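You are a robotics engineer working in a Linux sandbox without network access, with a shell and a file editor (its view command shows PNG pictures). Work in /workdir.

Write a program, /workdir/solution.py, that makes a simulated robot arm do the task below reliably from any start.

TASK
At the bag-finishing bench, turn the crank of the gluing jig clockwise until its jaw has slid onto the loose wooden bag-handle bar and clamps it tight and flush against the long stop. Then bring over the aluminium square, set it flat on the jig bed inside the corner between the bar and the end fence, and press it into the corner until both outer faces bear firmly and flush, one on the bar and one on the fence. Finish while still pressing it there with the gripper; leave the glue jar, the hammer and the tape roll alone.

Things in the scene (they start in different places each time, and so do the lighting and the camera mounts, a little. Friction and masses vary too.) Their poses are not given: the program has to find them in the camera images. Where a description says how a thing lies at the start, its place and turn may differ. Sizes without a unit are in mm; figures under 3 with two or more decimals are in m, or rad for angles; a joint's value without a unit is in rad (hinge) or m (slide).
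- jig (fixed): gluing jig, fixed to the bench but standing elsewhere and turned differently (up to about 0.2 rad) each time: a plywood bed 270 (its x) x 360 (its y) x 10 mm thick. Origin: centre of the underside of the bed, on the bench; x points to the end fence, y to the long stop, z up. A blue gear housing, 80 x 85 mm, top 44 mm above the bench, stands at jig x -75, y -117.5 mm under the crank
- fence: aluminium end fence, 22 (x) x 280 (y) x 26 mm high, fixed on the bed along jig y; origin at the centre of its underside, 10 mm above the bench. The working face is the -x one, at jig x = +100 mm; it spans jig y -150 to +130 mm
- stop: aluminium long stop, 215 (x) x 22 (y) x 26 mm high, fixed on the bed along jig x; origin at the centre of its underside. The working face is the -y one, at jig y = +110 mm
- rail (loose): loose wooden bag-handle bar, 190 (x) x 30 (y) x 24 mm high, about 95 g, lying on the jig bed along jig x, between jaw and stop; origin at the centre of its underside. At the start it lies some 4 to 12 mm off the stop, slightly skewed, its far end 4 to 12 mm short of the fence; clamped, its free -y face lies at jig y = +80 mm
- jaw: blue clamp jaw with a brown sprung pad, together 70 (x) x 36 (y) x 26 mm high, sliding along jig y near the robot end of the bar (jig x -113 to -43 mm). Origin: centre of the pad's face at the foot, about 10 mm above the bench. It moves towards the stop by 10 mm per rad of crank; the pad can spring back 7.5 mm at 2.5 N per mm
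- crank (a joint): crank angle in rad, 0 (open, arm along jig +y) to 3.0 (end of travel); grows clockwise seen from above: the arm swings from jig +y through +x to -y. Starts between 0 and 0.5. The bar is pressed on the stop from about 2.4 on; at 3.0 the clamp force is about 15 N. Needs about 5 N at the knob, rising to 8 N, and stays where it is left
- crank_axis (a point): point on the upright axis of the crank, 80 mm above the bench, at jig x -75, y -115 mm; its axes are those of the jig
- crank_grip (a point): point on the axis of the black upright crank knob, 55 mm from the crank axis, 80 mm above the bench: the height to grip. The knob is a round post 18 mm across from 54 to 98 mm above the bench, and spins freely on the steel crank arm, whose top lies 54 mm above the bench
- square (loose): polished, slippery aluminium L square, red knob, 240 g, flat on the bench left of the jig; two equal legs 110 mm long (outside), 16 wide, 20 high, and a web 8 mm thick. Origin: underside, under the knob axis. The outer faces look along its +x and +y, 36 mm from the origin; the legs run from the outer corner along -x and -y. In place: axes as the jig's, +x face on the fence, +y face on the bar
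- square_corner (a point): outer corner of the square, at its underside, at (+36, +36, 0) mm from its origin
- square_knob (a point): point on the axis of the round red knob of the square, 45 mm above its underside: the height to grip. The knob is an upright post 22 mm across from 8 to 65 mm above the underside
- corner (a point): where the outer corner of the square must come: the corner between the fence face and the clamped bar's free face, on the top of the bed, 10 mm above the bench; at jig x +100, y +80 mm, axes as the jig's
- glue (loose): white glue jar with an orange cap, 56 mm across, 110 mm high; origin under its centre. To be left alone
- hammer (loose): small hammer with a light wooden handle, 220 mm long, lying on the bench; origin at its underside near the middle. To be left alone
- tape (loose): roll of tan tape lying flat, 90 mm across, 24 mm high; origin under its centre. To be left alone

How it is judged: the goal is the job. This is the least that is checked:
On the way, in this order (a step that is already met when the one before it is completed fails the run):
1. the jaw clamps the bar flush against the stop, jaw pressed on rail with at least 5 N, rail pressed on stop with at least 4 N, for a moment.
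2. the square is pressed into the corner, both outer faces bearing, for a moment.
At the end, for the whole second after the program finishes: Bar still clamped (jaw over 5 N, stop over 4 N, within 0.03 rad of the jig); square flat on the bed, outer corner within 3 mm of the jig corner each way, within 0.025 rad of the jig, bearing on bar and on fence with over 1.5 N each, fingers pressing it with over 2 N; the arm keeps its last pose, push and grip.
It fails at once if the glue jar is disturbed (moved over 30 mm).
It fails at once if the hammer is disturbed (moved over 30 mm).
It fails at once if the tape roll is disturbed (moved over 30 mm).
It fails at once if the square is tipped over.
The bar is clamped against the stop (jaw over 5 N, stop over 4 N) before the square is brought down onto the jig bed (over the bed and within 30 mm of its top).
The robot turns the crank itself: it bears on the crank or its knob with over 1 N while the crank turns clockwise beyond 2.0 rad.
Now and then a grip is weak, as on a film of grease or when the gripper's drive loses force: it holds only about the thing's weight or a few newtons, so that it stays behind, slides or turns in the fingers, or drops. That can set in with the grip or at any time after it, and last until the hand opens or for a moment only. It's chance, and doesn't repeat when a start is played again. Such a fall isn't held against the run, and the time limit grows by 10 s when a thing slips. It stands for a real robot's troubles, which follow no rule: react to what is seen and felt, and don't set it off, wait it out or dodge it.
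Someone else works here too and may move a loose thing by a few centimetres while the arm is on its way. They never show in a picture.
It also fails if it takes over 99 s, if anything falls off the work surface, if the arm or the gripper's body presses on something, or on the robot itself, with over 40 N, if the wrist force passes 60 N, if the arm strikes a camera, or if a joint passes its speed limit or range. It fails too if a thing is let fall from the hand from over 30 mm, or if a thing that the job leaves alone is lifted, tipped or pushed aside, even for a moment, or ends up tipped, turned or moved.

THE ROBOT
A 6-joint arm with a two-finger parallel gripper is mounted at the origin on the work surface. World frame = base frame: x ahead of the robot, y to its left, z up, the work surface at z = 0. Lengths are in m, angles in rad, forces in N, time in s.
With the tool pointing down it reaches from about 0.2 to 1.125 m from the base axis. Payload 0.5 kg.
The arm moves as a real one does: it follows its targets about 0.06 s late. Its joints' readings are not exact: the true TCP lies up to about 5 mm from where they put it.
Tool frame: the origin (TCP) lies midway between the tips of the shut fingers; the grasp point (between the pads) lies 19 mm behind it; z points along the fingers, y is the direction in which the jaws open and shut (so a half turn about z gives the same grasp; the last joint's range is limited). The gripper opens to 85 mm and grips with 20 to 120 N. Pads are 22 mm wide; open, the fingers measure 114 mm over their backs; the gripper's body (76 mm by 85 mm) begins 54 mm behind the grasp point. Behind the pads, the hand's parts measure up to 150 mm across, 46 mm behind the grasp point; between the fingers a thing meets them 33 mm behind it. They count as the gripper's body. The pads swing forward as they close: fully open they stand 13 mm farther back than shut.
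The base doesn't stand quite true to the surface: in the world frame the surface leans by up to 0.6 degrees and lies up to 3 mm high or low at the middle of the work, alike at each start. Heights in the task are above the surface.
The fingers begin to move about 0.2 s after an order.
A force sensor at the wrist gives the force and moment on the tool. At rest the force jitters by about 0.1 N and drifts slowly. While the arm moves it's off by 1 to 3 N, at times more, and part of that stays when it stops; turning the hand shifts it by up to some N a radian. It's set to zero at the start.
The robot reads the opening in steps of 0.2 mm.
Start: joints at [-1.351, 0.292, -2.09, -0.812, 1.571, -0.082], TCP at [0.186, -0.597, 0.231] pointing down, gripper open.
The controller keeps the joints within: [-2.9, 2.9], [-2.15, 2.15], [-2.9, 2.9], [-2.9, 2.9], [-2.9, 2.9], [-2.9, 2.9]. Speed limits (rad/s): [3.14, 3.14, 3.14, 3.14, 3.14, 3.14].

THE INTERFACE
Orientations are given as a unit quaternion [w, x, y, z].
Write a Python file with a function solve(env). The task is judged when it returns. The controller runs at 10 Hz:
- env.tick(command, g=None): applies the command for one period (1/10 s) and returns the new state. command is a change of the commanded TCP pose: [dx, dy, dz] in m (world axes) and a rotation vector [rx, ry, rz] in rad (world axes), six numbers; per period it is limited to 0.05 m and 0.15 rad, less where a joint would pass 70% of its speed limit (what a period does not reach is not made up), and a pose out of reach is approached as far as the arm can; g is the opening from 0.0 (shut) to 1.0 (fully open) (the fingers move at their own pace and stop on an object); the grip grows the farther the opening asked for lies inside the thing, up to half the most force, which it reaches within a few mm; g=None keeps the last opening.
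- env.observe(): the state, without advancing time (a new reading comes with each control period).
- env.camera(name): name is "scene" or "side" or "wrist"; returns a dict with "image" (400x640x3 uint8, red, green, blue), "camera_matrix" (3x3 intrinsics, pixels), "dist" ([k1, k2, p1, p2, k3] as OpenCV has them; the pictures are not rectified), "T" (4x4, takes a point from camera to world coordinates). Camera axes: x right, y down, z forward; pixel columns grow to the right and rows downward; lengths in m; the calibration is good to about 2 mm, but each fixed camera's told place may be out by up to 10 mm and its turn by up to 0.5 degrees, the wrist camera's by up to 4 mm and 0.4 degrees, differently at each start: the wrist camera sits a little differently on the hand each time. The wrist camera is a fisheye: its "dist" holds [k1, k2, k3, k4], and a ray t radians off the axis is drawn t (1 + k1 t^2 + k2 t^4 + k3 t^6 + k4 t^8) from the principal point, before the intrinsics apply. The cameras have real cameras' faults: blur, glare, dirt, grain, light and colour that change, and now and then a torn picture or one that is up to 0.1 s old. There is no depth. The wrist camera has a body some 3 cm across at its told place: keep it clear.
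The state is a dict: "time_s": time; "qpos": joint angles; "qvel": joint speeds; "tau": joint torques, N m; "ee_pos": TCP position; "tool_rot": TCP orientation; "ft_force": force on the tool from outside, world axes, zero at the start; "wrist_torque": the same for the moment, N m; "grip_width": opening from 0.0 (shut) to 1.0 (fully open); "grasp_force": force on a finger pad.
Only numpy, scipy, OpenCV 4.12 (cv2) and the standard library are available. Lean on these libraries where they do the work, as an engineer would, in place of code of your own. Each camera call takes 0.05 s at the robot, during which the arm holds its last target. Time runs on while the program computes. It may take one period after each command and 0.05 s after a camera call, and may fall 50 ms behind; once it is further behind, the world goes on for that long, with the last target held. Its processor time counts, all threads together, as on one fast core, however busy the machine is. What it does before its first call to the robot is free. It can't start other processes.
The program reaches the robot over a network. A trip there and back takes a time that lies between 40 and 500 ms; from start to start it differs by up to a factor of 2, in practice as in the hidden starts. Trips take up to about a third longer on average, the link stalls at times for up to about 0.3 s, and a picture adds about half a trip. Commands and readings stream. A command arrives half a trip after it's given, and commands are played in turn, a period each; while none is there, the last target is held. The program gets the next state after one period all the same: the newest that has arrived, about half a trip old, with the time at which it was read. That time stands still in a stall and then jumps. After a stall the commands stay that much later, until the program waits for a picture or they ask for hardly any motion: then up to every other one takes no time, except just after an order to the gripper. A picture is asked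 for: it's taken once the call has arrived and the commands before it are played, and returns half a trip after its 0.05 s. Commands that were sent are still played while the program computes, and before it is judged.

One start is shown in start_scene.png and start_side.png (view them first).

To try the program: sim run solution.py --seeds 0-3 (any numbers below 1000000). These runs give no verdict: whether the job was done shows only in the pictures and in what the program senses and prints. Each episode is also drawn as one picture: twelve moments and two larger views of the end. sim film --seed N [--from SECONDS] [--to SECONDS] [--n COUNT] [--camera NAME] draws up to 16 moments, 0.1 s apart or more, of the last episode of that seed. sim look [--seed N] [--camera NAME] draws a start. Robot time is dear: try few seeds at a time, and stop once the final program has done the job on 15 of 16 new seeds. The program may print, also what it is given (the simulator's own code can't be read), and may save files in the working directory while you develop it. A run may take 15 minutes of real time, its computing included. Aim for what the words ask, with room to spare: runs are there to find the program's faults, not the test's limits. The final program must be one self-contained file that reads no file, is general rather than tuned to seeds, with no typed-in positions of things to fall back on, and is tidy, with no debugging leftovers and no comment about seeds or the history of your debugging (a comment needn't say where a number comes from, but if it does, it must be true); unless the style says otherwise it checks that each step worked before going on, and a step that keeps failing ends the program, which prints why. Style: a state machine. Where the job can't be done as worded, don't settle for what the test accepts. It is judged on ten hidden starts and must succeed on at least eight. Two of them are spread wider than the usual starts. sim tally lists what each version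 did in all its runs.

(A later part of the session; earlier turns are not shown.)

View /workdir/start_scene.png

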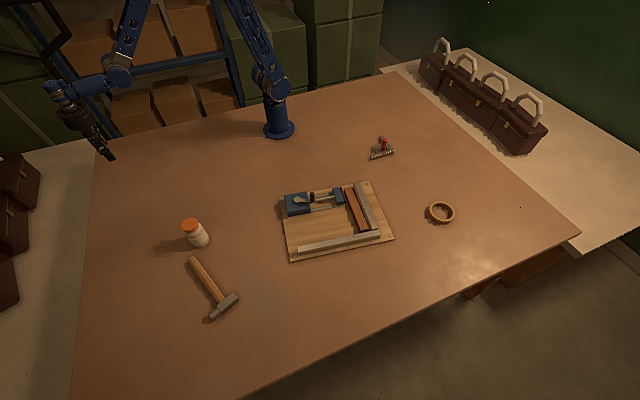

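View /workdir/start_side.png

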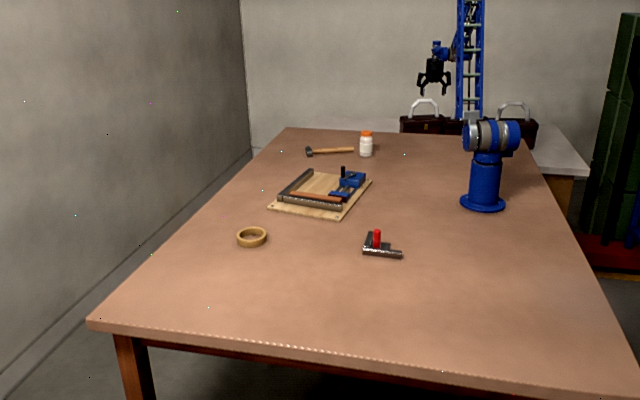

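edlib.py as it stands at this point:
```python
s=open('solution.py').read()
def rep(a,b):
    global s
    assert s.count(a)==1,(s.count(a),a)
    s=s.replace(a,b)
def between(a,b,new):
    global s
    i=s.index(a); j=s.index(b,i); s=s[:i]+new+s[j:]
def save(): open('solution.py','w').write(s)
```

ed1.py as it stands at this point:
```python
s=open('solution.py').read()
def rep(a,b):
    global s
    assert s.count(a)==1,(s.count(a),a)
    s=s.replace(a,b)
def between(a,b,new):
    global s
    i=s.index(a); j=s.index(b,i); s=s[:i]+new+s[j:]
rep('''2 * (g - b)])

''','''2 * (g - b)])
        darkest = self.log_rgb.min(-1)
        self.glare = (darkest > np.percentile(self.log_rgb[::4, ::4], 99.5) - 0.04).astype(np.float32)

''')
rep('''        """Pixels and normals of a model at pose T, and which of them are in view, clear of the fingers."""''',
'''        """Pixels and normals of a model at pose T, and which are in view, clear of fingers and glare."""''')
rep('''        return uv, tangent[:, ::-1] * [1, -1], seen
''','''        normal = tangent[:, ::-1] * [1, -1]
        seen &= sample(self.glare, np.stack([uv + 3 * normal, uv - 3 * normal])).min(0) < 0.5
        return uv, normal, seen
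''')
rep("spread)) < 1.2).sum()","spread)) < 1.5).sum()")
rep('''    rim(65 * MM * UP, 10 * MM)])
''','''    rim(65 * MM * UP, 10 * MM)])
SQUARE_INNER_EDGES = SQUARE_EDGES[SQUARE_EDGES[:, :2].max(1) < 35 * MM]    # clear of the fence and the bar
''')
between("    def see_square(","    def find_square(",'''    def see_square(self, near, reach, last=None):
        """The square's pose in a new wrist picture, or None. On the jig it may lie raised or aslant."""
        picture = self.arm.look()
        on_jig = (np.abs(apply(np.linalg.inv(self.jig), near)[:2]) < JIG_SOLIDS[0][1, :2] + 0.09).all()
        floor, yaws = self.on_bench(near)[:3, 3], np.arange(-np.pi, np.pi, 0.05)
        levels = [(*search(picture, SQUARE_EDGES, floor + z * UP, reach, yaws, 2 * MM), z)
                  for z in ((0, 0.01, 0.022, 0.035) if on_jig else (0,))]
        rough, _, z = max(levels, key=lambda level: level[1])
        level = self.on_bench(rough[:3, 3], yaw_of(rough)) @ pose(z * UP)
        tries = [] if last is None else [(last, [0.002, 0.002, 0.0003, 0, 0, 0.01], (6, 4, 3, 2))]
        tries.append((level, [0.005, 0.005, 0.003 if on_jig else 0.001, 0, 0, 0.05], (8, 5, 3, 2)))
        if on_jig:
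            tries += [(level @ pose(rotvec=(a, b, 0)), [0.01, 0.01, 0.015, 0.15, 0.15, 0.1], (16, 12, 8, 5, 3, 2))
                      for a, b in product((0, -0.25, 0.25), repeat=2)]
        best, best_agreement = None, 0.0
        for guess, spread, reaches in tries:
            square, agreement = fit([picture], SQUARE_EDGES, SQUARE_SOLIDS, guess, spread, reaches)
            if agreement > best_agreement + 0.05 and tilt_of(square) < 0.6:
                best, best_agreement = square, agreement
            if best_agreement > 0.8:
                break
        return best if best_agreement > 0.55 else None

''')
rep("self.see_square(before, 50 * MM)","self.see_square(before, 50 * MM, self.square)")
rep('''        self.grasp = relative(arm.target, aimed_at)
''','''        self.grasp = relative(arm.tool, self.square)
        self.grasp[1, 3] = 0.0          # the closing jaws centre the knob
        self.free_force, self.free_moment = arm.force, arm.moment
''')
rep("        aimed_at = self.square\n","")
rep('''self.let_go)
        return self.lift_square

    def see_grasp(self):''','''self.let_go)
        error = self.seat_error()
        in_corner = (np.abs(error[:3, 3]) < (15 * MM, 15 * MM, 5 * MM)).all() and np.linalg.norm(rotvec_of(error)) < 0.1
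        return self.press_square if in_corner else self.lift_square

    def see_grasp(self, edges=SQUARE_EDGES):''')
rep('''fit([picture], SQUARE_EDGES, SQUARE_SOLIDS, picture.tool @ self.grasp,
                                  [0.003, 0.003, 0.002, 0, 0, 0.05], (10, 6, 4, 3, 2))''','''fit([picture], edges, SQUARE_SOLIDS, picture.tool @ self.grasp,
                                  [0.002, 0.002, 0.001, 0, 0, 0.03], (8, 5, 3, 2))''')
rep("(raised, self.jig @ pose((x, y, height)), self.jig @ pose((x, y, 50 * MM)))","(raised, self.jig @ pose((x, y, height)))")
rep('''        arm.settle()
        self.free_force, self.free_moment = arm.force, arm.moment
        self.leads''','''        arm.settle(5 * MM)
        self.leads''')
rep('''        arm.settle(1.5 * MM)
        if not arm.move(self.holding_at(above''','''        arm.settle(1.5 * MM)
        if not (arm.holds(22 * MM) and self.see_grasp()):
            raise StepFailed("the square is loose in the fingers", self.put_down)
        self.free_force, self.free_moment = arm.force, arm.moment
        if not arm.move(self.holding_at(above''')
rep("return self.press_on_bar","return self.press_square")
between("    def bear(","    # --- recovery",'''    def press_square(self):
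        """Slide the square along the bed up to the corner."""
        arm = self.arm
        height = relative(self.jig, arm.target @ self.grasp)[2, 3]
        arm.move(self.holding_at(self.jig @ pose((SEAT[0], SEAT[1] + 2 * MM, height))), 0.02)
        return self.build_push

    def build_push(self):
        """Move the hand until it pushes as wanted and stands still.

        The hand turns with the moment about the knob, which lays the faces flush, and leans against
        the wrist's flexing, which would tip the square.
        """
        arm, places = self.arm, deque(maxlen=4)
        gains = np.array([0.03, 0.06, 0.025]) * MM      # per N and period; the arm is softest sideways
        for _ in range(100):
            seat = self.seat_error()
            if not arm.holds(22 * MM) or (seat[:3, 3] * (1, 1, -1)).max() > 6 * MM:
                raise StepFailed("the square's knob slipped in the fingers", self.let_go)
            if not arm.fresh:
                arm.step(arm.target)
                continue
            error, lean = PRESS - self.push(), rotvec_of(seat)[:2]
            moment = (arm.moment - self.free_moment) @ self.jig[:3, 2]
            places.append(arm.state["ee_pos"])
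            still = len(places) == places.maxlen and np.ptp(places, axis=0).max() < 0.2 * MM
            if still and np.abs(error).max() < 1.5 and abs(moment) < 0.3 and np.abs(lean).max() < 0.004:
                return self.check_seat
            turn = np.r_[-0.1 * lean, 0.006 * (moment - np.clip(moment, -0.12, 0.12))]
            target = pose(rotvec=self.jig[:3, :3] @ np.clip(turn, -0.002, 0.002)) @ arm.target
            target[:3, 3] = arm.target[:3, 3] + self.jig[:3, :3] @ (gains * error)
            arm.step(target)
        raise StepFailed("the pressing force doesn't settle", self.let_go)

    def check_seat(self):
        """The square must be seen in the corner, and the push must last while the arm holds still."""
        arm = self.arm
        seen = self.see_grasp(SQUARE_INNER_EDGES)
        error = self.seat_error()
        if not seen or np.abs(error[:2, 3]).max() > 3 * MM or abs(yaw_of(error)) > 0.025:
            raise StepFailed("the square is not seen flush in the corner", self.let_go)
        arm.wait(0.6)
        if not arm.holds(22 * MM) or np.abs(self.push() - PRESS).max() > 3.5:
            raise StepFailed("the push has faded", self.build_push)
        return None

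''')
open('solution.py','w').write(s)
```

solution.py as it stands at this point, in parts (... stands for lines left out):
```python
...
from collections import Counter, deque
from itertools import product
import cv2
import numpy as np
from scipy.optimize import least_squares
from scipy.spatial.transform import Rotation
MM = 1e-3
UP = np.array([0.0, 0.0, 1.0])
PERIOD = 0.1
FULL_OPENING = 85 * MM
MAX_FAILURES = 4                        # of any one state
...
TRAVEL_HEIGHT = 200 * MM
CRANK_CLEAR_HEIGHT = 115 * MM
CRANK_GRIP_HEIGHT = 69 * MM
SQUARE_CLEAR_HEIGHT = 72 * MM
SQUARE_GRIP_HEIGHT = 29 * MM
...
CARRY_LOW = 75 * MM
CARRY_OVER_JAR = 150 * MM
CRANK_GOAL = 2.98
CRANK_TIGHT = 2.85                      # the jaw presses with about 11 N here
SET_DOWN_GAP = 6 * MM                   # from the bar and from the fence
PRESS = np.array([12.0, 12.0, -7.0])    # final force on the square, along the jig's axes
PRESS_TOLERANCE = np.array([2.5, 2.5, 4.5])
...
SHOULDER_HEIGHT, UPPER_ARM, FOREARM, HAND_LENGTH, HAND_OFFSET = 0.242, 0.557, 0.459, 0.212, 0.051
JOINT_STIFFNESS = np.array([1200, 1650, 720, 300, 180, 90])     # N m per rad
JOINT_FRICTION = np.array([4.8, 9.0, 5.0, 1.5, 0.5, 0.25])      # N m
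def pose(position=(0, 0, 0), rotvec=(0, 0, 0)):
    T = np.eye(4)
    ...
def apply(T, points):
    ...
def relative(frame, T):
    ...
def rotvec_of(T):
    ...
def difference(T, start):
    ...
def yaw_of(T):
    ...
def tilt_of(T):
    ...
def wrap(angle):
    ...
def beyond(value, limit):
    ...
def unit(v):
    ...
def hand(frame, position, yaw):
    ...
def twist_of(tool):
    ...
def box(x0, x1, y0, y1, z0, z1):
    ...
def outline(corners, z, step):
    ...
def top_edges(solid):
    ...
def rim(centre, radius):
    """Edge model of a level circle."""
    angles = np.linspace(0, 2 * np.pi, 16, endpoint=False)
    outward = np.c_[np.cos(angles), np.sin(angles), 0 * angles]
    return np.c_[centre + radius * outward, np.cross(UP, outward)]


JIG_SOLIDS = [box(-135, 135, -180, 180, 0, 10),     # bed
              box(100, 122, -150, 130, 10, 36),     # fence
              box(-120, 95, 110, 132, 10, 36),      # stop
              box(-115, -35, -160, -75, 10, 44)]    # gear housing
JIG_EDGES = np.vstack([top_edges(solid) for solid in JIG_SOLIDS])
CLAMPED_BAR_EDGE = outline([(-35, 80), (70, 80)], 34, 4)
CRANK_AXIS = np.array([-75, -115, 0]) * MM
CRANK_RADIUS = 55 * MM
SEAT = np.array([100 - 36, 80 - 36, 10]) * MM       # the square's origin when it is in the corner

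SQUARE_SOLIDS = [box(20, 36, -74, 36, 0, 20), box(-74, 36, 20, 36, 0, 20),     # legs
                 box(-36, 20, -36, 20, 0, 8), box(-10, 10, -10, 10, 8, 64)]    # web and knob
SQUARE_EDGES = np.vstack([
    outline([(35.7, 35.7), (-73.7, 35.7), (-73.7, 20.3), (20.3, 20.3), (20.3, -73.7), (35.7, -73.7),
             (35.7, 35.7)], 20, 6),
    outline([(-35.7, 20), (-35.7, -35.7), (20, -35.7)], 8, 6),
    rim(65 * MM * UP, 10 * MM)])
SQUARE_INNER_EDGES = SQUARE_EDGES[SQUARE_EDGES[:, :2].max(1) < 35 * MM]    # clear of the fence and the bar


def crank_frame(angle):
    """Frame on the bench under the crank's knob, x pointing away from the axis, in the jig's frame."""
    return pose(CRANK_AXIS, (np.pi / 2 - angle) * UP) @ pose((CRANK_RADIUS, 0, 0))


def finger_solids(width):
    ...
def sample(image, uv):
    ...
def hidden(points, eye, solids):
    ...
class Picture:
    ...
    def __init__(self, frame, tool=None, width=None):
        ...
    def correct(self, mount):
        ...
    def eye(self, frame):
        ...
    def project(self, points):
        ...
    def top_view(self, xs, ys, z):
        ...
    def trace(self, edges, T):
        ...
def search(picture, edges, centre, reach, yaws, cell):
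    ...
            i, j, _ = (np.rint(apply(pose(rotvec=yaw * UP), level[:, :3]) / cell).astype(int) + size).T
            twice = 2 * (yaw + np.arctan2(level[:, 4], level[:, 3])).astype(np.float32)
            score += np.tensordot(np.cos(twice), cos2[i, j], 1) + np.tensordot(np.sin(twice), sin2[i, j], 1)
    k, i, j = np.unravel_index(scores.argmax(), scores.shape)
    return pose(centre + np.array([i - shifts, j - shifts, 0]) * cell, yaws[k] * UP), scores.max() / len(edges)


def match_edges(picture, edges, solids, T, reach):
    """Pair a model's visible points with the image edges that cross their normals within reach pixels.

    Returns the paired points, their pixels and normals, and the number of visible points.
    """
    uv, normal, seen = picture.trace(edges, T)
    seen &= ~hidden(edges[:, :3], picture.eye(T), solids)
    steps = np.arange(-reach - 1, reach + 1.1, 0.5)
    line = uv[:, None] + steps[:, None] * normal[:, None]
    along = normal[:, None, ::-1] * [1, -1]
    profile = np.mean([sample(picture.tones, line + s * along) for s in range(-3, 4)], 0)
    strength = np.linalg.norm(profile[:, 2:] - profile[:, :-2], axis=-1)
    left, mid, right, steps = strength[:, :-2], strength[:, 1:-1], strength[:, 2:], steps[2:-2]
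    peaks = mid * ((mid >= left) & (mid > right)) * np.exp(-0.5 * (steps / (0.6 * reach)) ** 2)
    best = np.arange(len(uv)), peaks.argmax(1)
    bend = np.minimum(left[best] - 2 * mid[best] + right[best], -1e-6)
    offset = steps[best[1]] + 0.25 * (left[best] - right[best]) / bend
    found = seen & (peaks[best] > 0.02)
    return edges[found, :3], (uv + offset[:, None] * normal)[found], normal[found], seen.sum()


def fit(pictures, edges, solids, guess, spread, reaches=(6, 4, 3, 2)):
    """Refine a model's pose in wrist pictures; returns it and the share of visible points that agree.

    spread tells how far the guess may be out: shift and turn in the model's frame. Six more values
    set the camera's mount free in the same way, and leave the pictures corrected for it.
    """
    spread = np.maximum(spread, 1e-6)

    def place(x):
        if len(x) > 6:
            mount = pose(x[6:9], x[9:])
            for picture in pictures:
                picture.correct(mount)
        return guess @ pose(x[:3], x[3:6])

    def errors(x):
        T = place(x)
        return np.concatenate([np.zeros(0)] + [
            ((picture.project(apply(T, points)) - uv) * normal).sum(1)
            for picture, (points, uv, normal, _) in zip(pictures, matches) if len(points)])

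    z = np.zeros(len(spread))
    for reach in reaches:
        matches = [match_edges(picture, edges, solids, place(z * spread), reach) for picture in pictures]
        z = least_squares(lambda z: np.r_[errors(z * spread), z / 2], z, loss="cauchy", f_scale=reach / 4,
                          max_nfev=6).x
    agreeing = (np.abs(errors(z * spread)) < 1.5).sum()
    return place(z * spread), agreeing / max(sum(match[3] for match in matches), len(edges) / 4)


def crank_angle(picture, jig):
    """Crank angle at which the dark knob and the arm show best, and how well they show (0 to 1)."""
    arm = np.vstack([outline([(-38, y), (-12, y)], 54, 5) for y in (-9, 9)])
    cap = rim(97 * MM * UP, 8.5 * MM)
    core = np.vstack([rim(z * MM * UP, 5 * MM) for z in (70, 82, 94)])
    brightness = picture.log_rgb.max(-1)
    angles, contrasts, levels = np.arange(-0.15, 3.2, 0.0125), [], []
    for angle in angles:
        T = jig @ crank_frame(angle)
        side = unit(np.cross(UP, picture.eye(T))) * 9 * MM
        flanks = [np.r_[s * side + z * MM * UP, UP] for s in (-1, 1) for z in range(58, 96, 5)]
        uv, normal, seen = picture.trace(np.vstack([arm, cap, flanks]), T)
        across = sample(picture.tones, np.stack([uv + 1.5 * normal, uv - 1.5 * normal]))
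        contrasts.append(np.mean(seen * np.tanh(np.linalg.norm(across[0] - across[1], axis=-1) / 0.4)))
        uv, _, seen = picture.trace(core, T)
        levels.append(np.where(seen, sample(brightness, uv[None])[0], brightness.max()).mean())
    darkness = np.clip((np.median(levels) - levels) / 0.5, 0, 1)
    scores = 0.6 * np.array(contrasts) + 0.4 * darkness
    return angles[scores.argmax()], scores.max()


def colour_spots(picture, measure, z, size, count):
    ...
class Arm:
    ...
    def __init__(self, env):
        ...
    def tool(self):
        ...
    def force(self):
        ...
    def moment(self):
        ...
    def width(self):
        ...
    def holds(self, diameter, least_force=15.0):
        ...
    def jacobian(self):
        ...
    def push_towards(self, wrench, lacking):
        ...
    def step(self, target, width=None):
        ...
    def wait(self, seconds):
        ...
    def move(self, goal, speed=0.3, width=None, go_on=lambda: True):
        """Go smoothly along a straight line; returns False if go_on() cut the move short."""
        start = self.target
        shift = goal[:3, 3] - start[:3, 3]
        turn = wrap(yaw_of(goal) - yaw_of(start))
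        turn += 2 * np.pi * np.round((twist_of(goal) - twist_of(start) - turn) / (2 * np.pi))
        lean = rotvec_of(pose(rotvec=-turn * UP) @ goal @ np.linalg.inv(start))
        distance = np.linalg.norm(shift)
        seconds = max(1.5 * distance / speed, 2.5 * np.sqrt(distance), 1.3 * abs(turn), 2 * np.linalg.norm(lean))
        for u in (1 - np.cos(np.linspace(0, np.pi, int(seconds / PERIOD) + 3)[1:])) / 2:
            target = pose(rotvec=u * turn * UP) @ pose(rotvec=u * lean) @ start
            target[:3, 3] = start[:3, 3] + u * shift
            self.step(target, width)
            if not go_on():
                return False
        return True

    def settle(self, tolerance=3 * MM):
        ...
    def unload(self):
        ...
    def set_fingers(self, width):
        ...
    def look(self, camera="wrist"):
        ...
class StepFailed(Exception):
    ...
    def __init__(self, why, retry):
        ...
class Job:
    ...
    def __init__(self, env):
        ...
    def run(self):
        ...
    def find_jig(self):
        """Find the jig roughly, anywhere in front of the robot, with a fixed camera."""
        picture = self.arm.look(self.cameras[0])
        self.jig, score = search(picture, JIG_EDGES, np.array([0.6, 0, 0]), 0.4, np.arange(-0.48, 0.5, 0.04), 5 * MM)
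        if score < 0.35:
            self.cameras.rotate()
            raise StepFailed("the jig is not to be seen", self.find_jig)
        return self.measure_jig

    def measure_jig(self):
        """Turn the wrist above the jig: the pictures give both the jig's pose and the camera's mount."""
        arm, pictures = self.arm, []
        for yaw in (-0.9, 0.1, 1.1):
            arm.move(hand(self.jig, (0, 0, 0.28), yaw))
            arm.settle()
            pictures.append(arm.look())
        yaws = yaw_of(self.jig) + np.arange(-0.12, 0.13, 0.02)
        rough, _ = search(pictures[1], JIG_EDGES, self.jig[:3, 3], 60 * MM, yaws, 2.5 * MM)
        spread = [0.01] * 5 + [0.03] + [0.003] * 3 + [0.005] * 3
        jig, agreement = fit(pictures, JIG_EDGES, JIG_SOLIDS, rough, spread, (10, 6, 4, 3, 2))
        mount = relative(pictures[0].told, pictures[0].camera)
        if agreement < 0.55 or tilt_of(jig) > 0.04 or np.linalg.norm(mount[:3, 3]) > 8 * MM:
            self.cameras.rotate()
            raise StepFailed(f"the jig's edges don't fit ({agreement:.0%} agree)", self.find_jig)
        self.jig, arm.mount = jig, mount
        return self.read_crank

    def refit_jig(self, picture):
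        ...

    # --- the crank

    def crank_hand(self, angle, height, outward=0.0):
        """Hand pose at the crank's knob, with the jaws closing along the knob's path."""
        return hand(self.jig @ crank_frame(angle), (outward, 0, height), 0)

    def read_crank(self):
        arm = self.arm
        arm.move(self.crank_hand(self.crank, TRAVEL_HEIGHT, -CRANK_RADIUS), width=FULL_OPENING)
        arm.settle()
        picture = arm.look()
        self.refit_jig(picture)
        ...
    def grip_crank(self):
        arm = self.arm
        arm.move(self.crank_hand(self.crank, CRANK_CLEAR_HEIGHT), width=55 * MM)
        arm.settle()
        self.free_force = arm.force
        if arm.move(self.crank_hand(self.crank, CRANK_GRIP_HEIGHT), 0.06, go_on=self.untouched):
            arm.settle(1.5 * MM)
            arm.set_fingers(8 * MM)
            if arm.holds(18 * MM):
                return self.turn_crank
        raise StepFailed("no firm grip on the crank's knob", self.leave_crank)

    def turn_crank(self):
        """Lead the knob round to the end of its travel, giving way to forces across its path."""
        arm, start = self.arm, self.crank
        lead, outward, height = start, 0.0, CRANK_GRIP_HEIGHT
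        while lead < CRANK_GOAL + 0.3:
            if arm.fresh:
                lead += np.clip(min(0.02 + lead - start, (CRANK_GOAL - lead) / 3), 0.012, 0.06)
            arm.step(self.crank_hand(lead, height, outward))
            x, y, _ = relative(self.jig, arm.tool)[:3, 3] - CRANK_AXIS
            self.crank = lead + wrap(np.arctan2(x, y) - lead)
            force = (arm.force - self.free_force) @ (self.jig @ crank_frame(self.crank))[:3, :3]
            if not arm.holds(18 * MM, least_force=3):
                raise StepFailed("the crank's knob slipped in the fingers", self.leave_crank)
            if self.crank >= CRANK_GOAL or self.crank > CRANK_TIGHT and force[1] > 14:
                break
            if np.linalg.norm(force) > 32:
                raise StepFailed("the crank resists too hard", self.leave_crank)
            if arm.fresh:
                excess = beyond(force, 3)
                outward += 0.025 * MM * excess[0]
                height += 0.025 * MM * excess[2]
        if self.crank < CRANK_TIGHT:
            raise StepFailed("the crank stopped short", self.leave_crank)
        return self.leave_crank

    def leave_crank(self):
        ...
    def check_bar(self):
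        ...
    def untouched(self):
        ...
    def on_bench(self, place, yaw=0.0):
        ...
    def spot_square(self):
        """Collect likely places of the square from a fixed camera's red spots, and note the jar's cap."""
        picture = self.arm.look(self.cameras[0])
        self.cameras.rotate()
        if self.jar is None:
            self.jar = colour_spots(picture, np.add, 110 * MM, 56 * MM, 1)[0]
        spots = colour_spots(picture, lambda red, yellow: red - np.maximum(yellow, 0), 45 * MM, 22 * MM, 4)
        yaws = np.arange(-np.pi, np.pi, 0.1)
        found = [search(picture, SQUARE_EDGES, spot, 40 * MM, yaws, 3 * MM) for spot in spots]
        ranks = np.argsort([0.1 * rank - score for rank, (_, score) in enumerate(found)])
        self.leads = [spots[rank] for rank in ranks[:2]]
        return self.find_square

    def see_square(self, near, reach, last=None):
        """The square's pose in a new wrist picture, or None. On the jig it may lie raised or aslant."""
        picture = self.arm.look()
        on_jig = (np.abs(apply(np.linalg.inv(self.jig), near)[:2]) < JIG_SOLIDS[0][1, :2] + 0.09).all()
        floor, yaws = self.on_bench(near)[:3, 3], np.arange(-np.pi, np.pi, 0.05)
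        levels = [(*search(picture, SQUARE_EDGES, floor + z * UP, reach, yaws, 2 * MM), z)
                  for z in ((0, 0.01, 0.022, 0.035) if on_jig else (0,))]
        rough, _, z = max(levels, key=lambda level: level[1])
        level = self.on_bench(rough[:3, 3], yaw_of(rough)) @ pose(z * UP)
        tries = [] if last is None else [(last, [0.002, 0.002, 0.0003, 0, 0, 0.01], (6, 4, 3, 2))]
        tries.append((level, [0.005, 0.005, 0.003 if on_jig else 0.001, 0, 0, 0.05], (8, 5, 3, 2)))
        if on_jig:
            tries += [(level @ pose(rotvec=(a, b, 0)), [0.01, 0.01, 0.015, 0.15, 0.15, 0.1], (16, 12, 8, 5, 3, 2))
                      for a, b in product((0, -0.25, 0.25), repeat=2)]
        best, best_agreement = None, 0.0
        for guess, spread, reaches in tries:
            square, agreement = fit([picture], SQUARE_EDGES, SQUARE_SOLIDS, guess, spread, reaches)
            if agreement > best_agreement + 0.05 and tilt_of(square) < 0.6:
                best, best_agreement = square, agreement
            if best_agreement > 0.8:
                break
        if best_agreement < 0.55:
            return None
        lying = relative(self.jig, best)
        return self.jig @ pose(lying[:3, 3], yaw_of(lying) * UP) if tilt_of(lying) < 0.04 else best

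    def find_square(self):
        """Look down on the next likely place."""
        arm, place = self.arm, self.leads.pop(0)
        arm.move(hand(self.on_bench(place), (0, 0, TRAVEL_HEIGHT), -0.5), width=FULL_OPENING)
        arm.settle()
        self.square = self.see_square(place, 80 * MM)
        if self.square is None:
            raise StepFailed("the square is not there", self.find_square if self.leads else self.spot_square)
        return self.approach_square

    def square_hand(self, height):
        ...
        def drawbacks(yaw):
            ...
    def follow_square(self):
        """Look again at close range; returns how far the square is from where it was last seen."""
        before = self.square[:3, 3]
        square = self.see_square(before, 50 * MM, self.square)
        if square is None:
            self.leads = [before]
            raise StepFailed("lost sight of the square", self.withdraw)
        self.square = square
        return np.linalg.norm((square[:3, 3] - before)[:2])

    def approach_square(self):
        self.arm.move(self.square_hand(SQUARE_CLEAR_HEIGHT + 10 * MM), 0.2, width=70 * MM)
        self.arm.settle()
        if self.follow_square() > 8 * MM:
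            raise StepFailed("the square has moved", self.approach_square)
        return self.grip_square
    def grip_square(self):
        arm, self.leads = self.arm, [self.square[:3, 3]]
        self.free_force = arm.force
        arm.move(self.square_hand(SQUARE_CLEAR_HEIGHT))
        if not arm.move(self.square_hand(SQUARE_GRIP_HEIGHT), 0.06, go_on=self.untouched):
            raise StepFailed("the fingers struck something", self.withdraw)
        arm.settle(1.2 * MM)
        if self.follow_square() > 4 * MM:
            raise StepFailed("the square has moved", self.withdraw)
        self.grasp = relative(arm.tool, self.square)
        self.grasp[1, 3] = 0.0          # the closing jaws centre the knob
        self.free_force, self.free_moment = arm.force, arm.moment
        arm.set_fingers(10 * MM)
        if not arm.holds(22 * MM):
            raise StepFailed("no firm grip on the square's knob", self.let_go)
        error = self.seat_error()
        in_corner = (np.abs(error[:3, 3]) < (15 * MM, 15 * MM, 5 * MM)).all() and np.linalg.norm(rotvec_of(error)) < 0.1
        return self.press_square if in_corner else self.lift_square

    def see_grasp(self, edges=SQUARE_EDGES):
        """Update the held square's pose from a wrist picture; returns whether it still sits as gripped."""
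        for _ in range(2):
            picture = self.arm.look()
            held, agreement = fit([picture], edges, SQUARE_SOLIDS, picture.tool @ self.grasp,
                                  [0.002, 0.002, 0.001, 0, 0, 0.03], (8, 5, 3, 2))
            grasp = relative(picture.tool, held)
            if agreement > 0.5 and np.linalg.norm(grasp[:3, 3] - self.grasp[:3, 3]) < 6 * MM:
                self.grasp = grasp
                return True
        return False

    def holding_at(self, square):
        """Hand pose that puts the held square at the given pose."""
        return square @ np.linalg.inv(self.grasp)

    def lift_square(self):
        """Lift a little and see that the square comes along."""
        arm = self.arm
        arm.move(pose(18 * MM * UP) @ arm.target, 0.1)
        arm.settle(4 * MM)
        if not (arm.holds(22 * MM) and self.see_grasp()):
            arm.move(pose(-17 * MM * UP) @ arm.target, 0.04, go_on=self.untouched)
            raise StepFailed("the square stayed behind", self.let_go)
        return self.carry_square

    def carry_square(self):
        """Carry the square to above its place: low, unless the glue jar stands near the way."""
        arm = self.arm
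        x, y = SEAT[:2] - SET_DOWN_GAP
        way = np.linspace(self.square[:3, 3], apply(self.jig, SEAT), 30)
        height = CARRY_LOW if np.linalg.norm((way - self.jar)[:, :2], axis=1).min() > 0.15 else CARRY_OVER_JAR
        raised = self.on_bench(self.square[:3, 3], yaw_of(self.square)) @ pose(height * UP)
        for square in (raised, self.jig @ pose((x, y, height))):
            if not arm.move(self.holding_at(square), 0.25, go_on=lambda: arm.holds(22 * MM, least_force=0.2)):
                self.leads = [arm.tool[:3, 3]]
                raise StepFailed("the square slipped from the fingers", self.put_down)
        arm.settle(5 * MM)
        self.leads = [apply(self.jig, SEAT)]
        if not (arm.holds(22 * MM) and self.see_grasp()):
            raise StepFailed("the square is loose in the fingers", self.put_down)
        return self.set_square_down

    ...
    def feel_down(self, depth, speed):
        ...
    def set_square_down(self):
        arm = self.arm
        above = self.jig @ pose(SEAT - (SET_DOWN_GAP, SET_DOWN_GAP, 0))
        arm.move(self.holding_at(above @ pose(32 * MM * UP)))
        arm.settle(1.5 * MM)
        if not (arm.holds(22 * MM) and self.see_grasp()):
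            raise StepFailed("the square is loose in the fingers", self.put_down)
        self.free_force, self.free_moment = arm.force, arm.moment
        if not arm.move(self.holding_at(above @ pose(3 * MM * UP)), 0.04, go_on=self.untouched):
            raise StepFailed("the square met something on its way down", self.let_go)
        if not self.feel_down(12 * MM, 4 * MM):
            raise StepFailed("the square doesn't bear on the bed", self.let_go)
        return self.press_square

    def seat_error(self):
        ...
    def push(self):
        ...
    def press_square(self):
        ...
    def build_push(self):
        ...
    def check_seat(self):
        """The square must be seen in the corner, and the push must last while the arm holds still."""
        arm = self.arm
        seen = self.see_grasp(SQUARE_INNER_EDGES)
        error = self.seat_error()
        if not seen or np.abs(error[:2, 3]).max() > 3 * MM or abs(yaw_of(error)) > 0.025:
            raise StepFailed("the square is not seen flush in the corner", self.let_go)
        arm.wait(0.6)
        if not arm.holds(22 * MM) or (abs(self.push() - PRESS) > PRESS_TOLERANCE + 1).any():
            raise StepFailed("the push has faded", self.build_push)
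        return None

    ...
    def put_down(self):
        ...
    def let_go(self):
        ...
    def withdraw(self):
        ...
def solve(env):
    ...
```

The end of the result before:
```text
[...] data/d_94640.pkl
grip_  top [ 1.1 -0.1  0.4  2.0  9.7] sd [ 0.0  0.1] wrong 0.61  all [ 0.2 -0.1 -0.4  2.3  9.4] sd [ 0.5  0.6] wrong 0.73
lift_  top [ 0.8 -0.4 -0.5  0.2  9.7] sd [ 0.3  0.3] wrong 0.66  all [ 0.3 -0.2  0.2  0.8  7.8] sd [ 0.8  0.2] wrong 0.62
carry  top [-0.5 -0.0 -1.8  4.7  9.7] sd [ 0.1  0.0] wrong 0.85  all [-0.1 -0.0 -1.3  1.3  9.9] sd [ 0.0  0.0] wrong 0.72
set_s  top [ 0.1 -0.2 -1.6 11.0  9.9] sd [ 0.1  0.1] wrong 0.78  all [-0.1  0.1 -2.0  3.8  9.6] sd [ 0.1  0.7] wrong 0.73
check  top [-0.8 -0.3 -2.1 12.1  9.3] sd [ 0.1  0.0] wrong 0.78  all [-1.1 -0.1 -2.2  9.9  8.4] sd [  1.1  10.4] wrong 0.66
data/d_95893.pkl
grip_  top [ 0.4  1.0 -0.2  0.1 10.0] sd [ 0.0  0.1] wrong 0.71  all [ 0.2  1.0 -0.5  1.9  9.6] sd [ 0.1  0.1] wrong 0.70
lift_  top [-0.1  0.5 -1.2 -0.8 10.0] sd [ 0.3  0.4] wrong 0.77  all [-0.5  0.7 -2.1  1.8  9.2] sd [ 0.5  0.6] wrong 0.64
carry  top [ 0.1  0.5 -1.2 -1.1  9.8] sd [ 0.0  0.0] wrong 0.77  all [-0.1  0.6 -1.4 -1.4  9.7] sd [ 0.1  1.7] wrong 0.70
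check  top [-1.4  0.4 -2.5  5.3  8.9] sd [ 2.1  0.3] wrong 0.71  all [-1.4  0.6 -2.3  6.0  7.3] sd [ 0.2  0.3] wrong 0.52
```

```bash
cd /workdir; cat > t4.py <<'E'
import pickle,glob
from solution import *
np.set_printoptions(precision=2,suppress=True,linewidth=170,floatmode='fixed',sign=' ')
foot=np.vstack([outline([(20,-36),(20,-74),(36,-74),(36,36),(-74,36),(-74,20),(-36,20),(-36,-36),(20,-36)],0,6),outline([(-36,20),(20,20),(20,-36)],8,6),rim(8*MM*UP,11*MM)])
E=np.vstack([SQUARE_EDGES,foot])
def scores(p,E,T,sol=SQUARE_SOLIDS):
    uv,n,seen=p.trace(E,T); seen&=~hidden(E[:,:3],p.eye(T),sol); uv,n=uv[seen],n[seen]
    st=np.arange(-7,7.1,1); al=n[:,None,::-1]*[1,-1]
    pr=np.mean([sample(p.tones,uv[:,None]+st[:,None]*n[:,None]+s*al) for s in range(-3,4)],0)
    g=np.linalg.norm(pr[:,2:]-pr[:,:-2],axis=-1); c=g[:,5:8].max(1); o=np.c_[g[:,:4],g[:,9:]]
    step=np.linalg.norm(pr[:,9:12].mean(1)-pr[:,3:6].mean(1),axis=-1)
    N=max(len(uv),len(E)/5)
    return np.array([(c>o.max(1)).sum(),((c>2*np.median(o,1))&(c>.05)).sum(),((c>2*o.mean(1))&(c>.05)).sum(),((c>1.5*o.mean(1))&(step>.1)).sum(),((c>3*np.median(o,1))&(c>.07)).sum()])/N
rng=np.random.default_rng(0); R=[];W=[];Z=[]
for f in sorted(glob.glob('data/d_*')):
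    S,T=pickle.load(open(f,'rb')); M=S[0]['mount']
    for c in S:
        if c['tag'] not in('grip_square','lift_square','carry_square','set_square_down','check_seat'): continue
        s=c['s']; tool=pose(s['ee_pos'],Rotation.from_quat(s['tool_rot'],scalar_first=True).as_rotvec())
        p=Picture(c,tool,s['grip_width']*.085).correct(M)
        e=E[E[:,:2].max(1)<.035] if c['tag']=='check_seat' else E
        def F(T): return scores(p,e,fit([p],e,SQUARE_SOLIDS,T,[.002,.002,.001,0,0,.03],(8,5,3,2))[0])
        Gs=[tool@np.linalg.inv(hand(np.eye(4),(0,0,.030),y*np.pi/4)) for y in(-1,3,1)]
        r=[F(G) for G in Gs]; k=np.argmax([x.sum() for x in r]); R.append(r[k])
        w=[x for i,x in enumerate(r) if i!=k]+[F(Gs[k]@pose([.015*np.cos(a),.015*np.sin(a),0])) for a in (.7,2.3,3.9,5.5)]; W+=w
        z=[F(Gs[k]@pose([0,0,d])) for d in(.016,.024)]; Z+=z
        print(f[7:12],c['tag'][:5],r[k],np.max(w,0),np.max(z,0))
print(np.percentile(R,[0,10,50],0),np.percentile(W,[100,90,50],0),np.percentile(Z,[100,90,50],0),sep='\n')
E
python3 t4.py
```

```text
01910 grip_ [ 0.95  1.00  1.00  0.99  0.99] [ 0.88  0.85  0.85  0.83  0.82] [ 0.77  0.79  0.74  0.56  0.63]
01910 lift_ [ 0.97  1.00  0.99  0.97  0.99] [ 0.75  0.78  0.78  0.75  0.78] [ 0.75  0.74  0.74  0.56  0.56]
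01910 carry [ 0.95  0.97  0.97  0.89  0.88] [ 0.76  0.76  0.74  0.68  0.67] [ 0.64  0.77  0.71  0.43  0.63]
01910 set_s [ 0.95  0.97  0.95  0.86  0.92] [ 0.78  0.78  0.76  0.71  0.69] [ 0.59  0.69  0.63  0.44  0.57]
01910 check [ 0.94  1.00  0.94  1.00  0.94] [ 0.51  0.52  0.46  0.49  0.34] [ 0.53  0.56  0.56  0.53  0.50]
01910 check [ 0.94  1.00  0.97  1.00  0.94] [ 0.46  0.52  0.46  0.49  0.37] [ 0.52  0.55  0.55  0.58  0.48]
01910 grip_ [ 0.76  0.79  0.77  0.77  0.74] [ 0.70  0.68  0.65  0.64  0.58] [ 0.51  0.53  0.50  0.56  0.46]
01910 check [ 0.94  0.97  0.94  1.00  0.92] [ 0.34  0.43  0.29  0.33  0.30] [ 0.58  0.55  0.55  0.52  0.48]
72624 grip_ [ 0.91  0.93  0.91  0.88  0.91] [ 0.79  0.81  0.81  0.81  0.81] [ 0.68  0.60  0.60  0.58  0.54]
72624 lift_ [ 0.96  0.99  0.99  0.93  0.97] [ 0.79  0.76  0.76  0.68  0.71] [ 0.70  0.61  0.60  0.63  0.58]
72624 carry [ 0.95  0.95  0.94  0.73  0.80] [ 0.77  0.75  0.72  0.48  0.62] [ 0.64  0.49  0.47  0.25  0.37]
72624 set_s [ 0.92  0.95  0.95  0.83  0.89] [ 0.80  0.73  0.70  0.62  0.65] [ 0.65  0.60  0.58  0.53  0.55]
72624 grip_ [ 0.86  0.87  0.86  0.70  0.86] [ 0.69  0.72  0.70  0.56  0.65] [ 0.71  0.60  0.60  0.37  0.50]
72624 check [ 0.89  0.94  0.89  0.89  0.83] [ 0.51  0.49  0.47  0.42  0.33] [ 0.70  0.64  0.61  0.64  0.52]
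81737 grip_ [ 0.94  0.97  0.97  0.94  0.92] [ 0.66  0.70  0.70  0.66  0.66] [ 0.92  0.95  0.97  0.91  0.94]
81737 lift_ [ 0.94  0.99  0.96  0.99  0.91] [ 0.72  0.71  0.69  0.71  0.64] [ 0.92  0.95  0.94  1.00  0.89]
81737 carry [ 0.94  0.99  0.99  0.99  0.99] [ 0.79  0.70  0.68  0.70  0.68] [ 0.63  0.70  0.68  0.70  0.65]
81737 set_s [ 0.96  0.99  0.97  0.99  0.99] [ 0.73  0.70  0.67  0.67  0.68] [ 0.62  0.80  0.63  0.70  0.68]
81737 grip_ [ 0.80  0.75  0.74  0.77  0.73] [ 0.64  0.59  0.58  0.58  0.54] [ 0.57  0.62  0.57  0.59  0.52]
81737 grip_ [ 0.76  0.76  0.78  0.74  0.74] [ 0.65  0.62  0.59  0.57  0.53] [ 0.60  0.63  0.60  0.59  0.52]
81737 check [ 0.94  0.97  0.94  0.94  0.97] [ 0.49  0.40  0.38  0.38  0.36] [ 0.74  0.68  0.68  0.56  0.50]
94640 grip_ [ 0.95  0.99  0.95  0.95  0.94] [ 0.75  0.71  0.68  0.68  0.65] [ 0.63  0.60  0.58  0.63  0.51]
94640 lift_ [ 0.95  0.95  0.92  0.93  0.81] [ 0.73  0.66  0.63  0.64  0.51] [ 0.71  0.56  0.57  0.57  0.49]
94640 carry [ 0.99  0.99  0.99  0.92  0.92] [ 0.72  0.70  0.70  0.64  0.64] [ 0.65  0.62  0.58  0.46  0.49]
94640 set_s [ 0.97  0.99  0.99  0.89  0.95] [ 0.77  0.69  0.69  0.68  0.65] [ 0.66  0.62  0.60  0.44  0.54]
94640 check [ 0.92  0.97  0.94  0.97  0.92] [ 0.56  0.46  0.46  0.44  0.38] [ 0.70  0.61  0.58  0.54  0.48]
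95893 grip_ [ 0.96  1.00  0.95  0.99  0.94] [ 0.68  0.72  0.68  0.66  0.58] [ 0.68  0.58  0.55  0.56  0.48]
95893 lift_ [ 0.93  0.92  0.92  0.92  0.88] [ 0.64  0.61  0.57  0.61  0.54] [ 0.64  0.51  0.50  0.56  0.46]
95893 carry [ 0.96  0.97  0.96  0.97  0.95] [ 0.70  0.75  0.73  0.74  0.68] [ 0.58  0.51  0.54  0.57  0.46]
95893 check [ 0.94  0.97  0.97  0.97  0.92] [ 0.59  0.59  0.55  0.37  0.37] [ 0.79  0.73  0.70  0.79  0.58]
[[ 0.76  0.75  0.74  0.70  0.73]
 [ 0.85  0.86  0.85  0.76  0.79]
 [ 0.94  0.97  0.95  0.94  0.92]]
[[ 0.88  0.85  0.85  0.83  0.82]
 [ 0.69  0.68  0.65  0.64  0.61]
 [ 0.41  0.35  0.30  0.26  0.22]]
[[ 0.92  0.95  0.97  1.00  0.94]
 [ 0.74  0.74  0.69  0.70  0.63]
 [ 0.61  0.57  0.56  0.54  0.49]]
```

```bash
cd /workdir; cat > ed3.py <<'E'
from edlib import *
between("SQUARE_EDGES = np","def crank_frame",'''SQUARE_TOP_EDGES = np.vstack([
    outline([(35.7, 35.7), (-73.7, 35.7), (-73.7, 20.3), (20.3, 20.3), (20.3, -73.7), (35.7, -73.7),
             (35.7, 35.7)], 20, 6),
    outline([(-35.7, 20), (-35.7, -35.7), (20, -35.7)], 8, 6),
    rim(65 * MM * UP, 10 * MM)])
SQUARE_EDGES = np.vstack([
    SQUARE_TOP_EDGES,
    outline([(36, 36), (-74, 36), (-74, 20), (-36, 20), (-36, -36), (20, -36), (20, -74), (36, -74), (36, 36)], 0, 6),
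    outline([(-36, 20), (20, 20), (20, -36)], 8, 6),
    rim(8 * MM * UP, 11 * MM)])
SQUARE_INNER_EDGES = SQUARE_EDGES[SQUARE_EDGES[:, :2].max(1) < 35 * MM]    # clear of the fence and the bar


''')
between("def match_edges(","def fit(",'''def cross_edges(picture, edges, solids, T, reach):
    """Measure the picture's contrast along the normals of a model's points, to reach pixels either way.

    Returns, for the visible points: the points, their pixels, their normals and the contrasts, which
    come in steps of half a pixel.
    """
    uv, normal, seen = picture.trace(edges, T)
    seen &= ~hidden(edges[:, :3], picture.eye(T), solids)
    line = uv[:, None] + np.arange(-reach - 0.5, reach + 0.6, 0.5)[:, None] * normal[:, None]
    along = normal[:, None, ::-1] * [1, -1]
    profile = np.mean([sample(picture.tones, line + s * along) for s in range(-3, 4)], 0)
    contrast = np.linalg.norm(profile[:, 2:] - profile[:, :-2], axis=-1)
    return edges[seen, :3], uv[seen], normal[seen], contrast[seen]


def match_edges(picture, edges, solids, T, reach):
    """Pair a model's points with nearby edges of the picture; returns points, pixels and normals."""
    points, uv, normal, contrast = cross_edges(picture, edges, solids, T, reach)
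    left, mid, right = contrast[:, :-2], contrast[:, 1:-1], contrast[:, 2:]
    steps = np.arange(0.5 - reach, reach, 0.5)
    peaks = mid * ((mid >= left) & (mid > right)) * np.exp(-0.5 * (steps / (0.6 * reach)) ** 2)
    best = np.arange(len(uv)), peaks.argmax(1)
    bend = np.minimum(left[best] - 2 * mid[best] + right[best], -1e-6)
    offset = steps[best[1]] + 0.25 * (left[best] - right[best]) / bend
    found = peaks[best] > 0.02
    return points[found], (uv + offset[:, None] * normal)[found], normal[found]


def edge_agreement(pictures, edges, solids, T):
    """Share of a model's visible points that lie on the strongest edge in their neighbourhood."""
    reach = 6
    contrast = np.vstack([cross_edges(picture, edges, solids, T, reach)[3] for picture in pictures])
    on_edge = (np.abs(contrast.argmax(1) / 2 - reach) <= 2) & (contrast.max(1) > 0.02)
    return on_edge.sum() / max(len(contrast), len(edges) / 5)


''')
rep("returns it and the share of visible points that agree.","returns it and its edge agreement.")
rep("(points, uv, normal, _) in","(points, uv, normal) in")
between("    agreeing = (np","def crank_angle",'''    T = place(z * spread)
    return T, edge_agreement(pictures, edges, solids, T)


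def locate_square(picture, expected, reach, lifts, tracked=False, aslant=False):
    """Best pose of the square within reach of the expected one, at any yaw, and its edge agreement.

    lifts are the heights above the expected pose at which it may lie. If tracked, the expected pose
    itself is tried first; if aslant, tilted poses are tried last.
    """
    def guesses():
        if tracked:
            yield expected, [0.002, 0.002, 0.0007, 0, 0, 0.02], (8, 5, 3, 2)
        yaws = np.arange(-np.pi, np.pi, 0.05)
        found = [search(picture, SQUARE_TOP_EDGES, expected[:3, 3] + lift * UP, reach, yaws, 2 * MM) for lift in lifts]
        levels = [expected @ pose(relative(expected, T)[:3, 3], (yaw_of(T) - yaw_of(expected)) * UP)
                  for T, _ in sorted(found, key=lambda result: -result[1])]
        for level in levels:
            yield level, [0.005, 0.005, 0.002, 0, 0, 0.05], (8, 5, 3, 2)
        for tilt in product((0, -0.25, 0.25), repeat=2) if aslant else ():
            yield levels[0] @ pose(rotvec=(*tilt, 0)), [0.01, 0.01, 0.015, 0.15, 0.15, 0.1], (16, 12, 8, 5, 3, 2)

    best = expected, 0.0
    for guess, spread, reaches in guesses():
        square, agreement = fit([picture], SQUARE_EDGES, SQUARE_SOLIDS, guess, spread, reaches)
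        if agreement > best[1] + 0.04 and tilt_of(square) < 0.6:
            best = square, agreement
        if best[1] > 0.88:
            break
    return best


''')
rep("search(picture, SQUARE_EDGES, spot","search(picture, SQUARE_TOP_EDGES, spot")
between("    def see_square(","    def find_square(",'''    def see_square(self, expected, reach, tracked):
        """The square's pose in a new wrist picture, or None. On the jig it may lie raised or aslant."""
        x, y, z = relative(self.jig, expected)[:3, 3]
        on_jig = (np.abs([x, y]) < JIG_SOLIDS[0][1, :2] + 70 * MM).all()
        lifts = np.array([0, 10, 22, 35] if on_jig else [0]) * MM - z
        square, agreement = locate_square(self.arm.look(), expected, reach, lifts, tracked, aslant=on_jig)
        if agreement < 0.6:
            return None
        lying = relative(self.jig, square)
        return self.jig @ pose(lying[:3, 3], yaw_of(lying) * UP) if tilt_of(lying) < 0.04 else square

''')
rep("self.see_square(place, 80 * MM)","self.see_square(self.on_bench(place), 80 * MM, tracked=False)")
rep("self.see_square(before, 50 * MM, self.square)","self.see_square(self.square, 50 * MM, tracked=True)")
between("    def see_grasp(","    def holding_at",'''    def see_grasp(self):
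        """Update the held square's pose from a wrist picture; returns whether it is still well held."""
        for _ in range(2):
            picture = self.arm.look()
            expected = picture.tool @ self.grasp
            held, agreement = locate_square(picture, expected, 16 * MM, (0, -12 * MM, -24 * MM), tracked=True)
            slip = relative(expected, held)
            if agreement > 0.65 and np.hypot(*slip[:2, 3]) < 5 * MM and abs(slip[2, 3]) < 8 * MM \\
                    and abs(yaw_of(slip)) < 0.3:
                self.grasp = relative(picture.tool, held)
                return self.arm.holds(SQUARE_KNOB)
        return False

''')
s_=None
import edlib
edlib.s=edlib.s.replace("not (arm.holds(22 * MM) and self.see_grasp())","not self.see_grasp()").replace("holds(22 * MM","holds(SQUARE_KNOB").replace("holds(18 * MM","holds(CRANK_KNOB")
rep("CRANK_RADIUS = 55 * MM\n","CRANK_RADIUS = 55 * MM\nCRANK_KNOB, SQUARE_KNOB = 18 * MM, 22 * MM          # diameters\n")
rep("3 * MM * UP)), 0.04,","3 * MM * UP)), 0.03,")
between("        seen = self.see_grasp(SQ","        if not arm.holds(SQUARE_KNOB) or (abs",'''        seat = self.jig @ pose(SEAT)
        for _ in range(3):
            square, agreement = fit([arm.look()], SQUARE_INNER_EDGES, SQUARE_SOLIDS, seat,
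                                    [0.003, 0.003, 0.0007, 0, 0, 0.03], (10, 6, 3, 2))
            error = relative(seat, square)
            if agreement > 0.65 and np.abs(error[:2, 3]).max() < 2.5 * MM and abs(yaw_of(error)) < 0.02:
                break
        else:
            raise StepFailed("the square is not seen flush in the corner", self.let_go)
        arm.wait(0.5)
''')
rep("1.3 * abs(turn)","1.15 * abs(turn)")
save()
E
python3 ed3.py; cat > t5.py <<'E'
import pickle,glob,sys,time
from solution import *
np.set_printoptions(precision=1,suppress=True,linewidth=170,floatmode='fixed',sign=' ')
for f in sys.argv[1:]:
    S,T=pickle.load(open(f,'rb')); M=S[0]['mount']; J=S[0]['jig']; o=[f]
    for c in S:
        if c['name']!='wrist': continue
        s=c['s']; tool=pose(s['ee_pos'],Rotation.from_quat(s['tool_rot'],scalar_first=True).as_rotvec())
        p=Picture(c,tool,s['grip_width']*.085).correct(M); t=c['tag']
        if t in('measure_jig','read_crank','check_bar'):
            o.append('%s %.2f/%.2f'%(t[:4],fit([p],JIG_EDGES,JIG_SOLIDS,J,[.002,.002,.0002,0,0,0],(4,3,2))[1],fit([p],JIG_EDGES,JIG_SOLIDS,J@pose([.02,.02,0]),[.002,.002,.0002,0,0,0],(4,3,2))[1]))
        if t=='check_bar': o.append('bar %.2f/%.2f'%tuple(fit([p],CLAMPED_BAR_EDGE,[],J@pose([0,d,0]),[0,.003,0,0,0,.03])[1] for d in(0,.012)))
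        if t in('find_square','approach_square','grip_square'):
            e=relative(J,tool); on=abs(e[1,3])<.2; t0=time.process_time()
            Q,q=locate_square(p,J@pose(e[:3,3]*[1,1,0]),.08,[0,.01,.022,.035] if on else [0],False,on); e=relative(J,Q)
            o.append('%s %.2f%s %.2f (%.2fs)'%(t[:4],q,e[:3,3]*1e3,yaw_of(e),time.process_time()-t0))
        if t=='check_seat':
            Q,q=fit([p],SQUARE_INNER_EDGES,SQUARE_SOLIDS,J@pose(SEAT),[.003,.003,.0007,0,0,.03],(10,6,3,2)); e=relative(J@pose(SEAT),Q); o.append('seat %.2f%s'%(q,np.r_[e[:3,3],yaw_of(e)]*1e3))
    print(' | '.join(o),'\n')
E
OMP_NUM_THREADS=1 python3 t5.py data/d_*
```

```text
data/d_01910.pkl | meas 0.90/0.32 | meas 0.83/0.31 | meas 0.76/0.27 | read 0.92/0.21 | read 1.00/0.31 | chec 0.92/0.40 | bar 1.00/0.38 | find 0.89[-45.6 351.2   0.1] -2.33 (0.08s) | appr 0.81[-45.4 350.9  -2.3] -2.33 (0.08s) | grip 0.96[-45.7 350.7  -1.2] -2.34 (0.08s) | seat 0.97[ 0.6  0.2  0.3  1.4] | seat 0.97[ 0.5  0.2  0.2  1.8] | find 0.80[ 63.7  44.0   8.9] -0.00 (0.56s) | appr 0.75[ 63.2  44.3   7.2] -0.00 (0.56s) | grip 0.86[ 65.2  44.0   6.7] -0.01 (0.55s) | seat 0.94[ 0.4  0.1 -0.5  0.7] 

data/d_72624.pkl | meas 0.90/0.32 | meas 0.84/0.37 | meas 0.76/0.35 | read 0.88/0.20 | read 0.94/0.26 | chec 0.97/0.38 | bar 1.00/0.69 | find 0.85[-138.0  449.6    0.9] 0.53 (0.08s) | appr 0.93[-138.6  449.3   -1.3] 0.53 (0.08s) | grip 0.93[-139.2  448.8   -2.4] 0.54 (0.08s) | find 0.95[ 63.9  43.6   9.3] -0.00 (0.25s) | appr 0.89[ 63.8  44.0   8.7] -0.01 (0.27s) | grip 0.91[ 62.5  44.3   7.0] -0.00 (0.25s) | seat 0.94[ 0.1  0.0 -0.6 -8.8] 

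data/d_81737.pkl | meas 0.94/0.32 | meas 0.82/0.29 | meas 0.82/0.30 | read 0.87/0.16 | read 0.95/0.25 | chec 0.96/0.37 | bar 0.96/0.62 | find 0.82[-81.5 253.3   0.1] -1.76 (0.08s) | appr 0.89[-82.4 253.5  -2.3] -1.76 (0.08s) | grip 0.98[-82.4 253.3  -0.4] -1.76 (0.08s) | find 0.84[ 63.8  43.3   9.1] -0.00 (0.57s) | appr 0.78[ 63.6  43.7   8.6] -0.00 (0.57s) | grip 0.81[ 55.4  44.1   3.1] 0.00 (0.55s) | find 0.85[ 63.8  43.3   9.2] -0.00 (0.57s) | appr 0.79[ 63.5  43.7   8.5] -0.00 (0.59s) | grip 0.85[ 56.6  44.1   7.8] 0.00 (0.59s) | seat 0.94[ 0.0 -0.3 -0.4 -4.1] 

data/d_94640.pkl | meas 0.88/0.31 | meas 0.91/0.32 | meas 0.79/0.44 | read 0.90/0.22 | read 0.97/0.33 | chec 0.99/0.40 | bar 1.00/0.58 | find 0.82[-130.4  392.0   -0.7] 2.35 (0.08s) | appr 0.82[-129.8  391.6   -1.7] 2.34 (0.08s) | grip 0.95[-130.0  391.6   -0.8] 2.34 (0.08s) | seat 0.97[ 0.3  0.1  1.0  5.0] 

data/d_95893.pkl | meas 0.89/0.29 | meas 0.93/0.30 | meas 0.79/0.25 | read 0.91/0.25 | read 0.99/0.23 | chec 0.98/0.35 | bar 1.00/0.42 | find 0.83[-47.3 477.0   0.3] 0.24 (0.08s) | appr 0.77[-47.7 477.0  -0.8] 0.24 (0.08s) | grip 0.98[-47.4 476.8   0.3] 0.24 (0.08s) | seat 0.97[ 0.7 -0.0  2.5  0.0]
```

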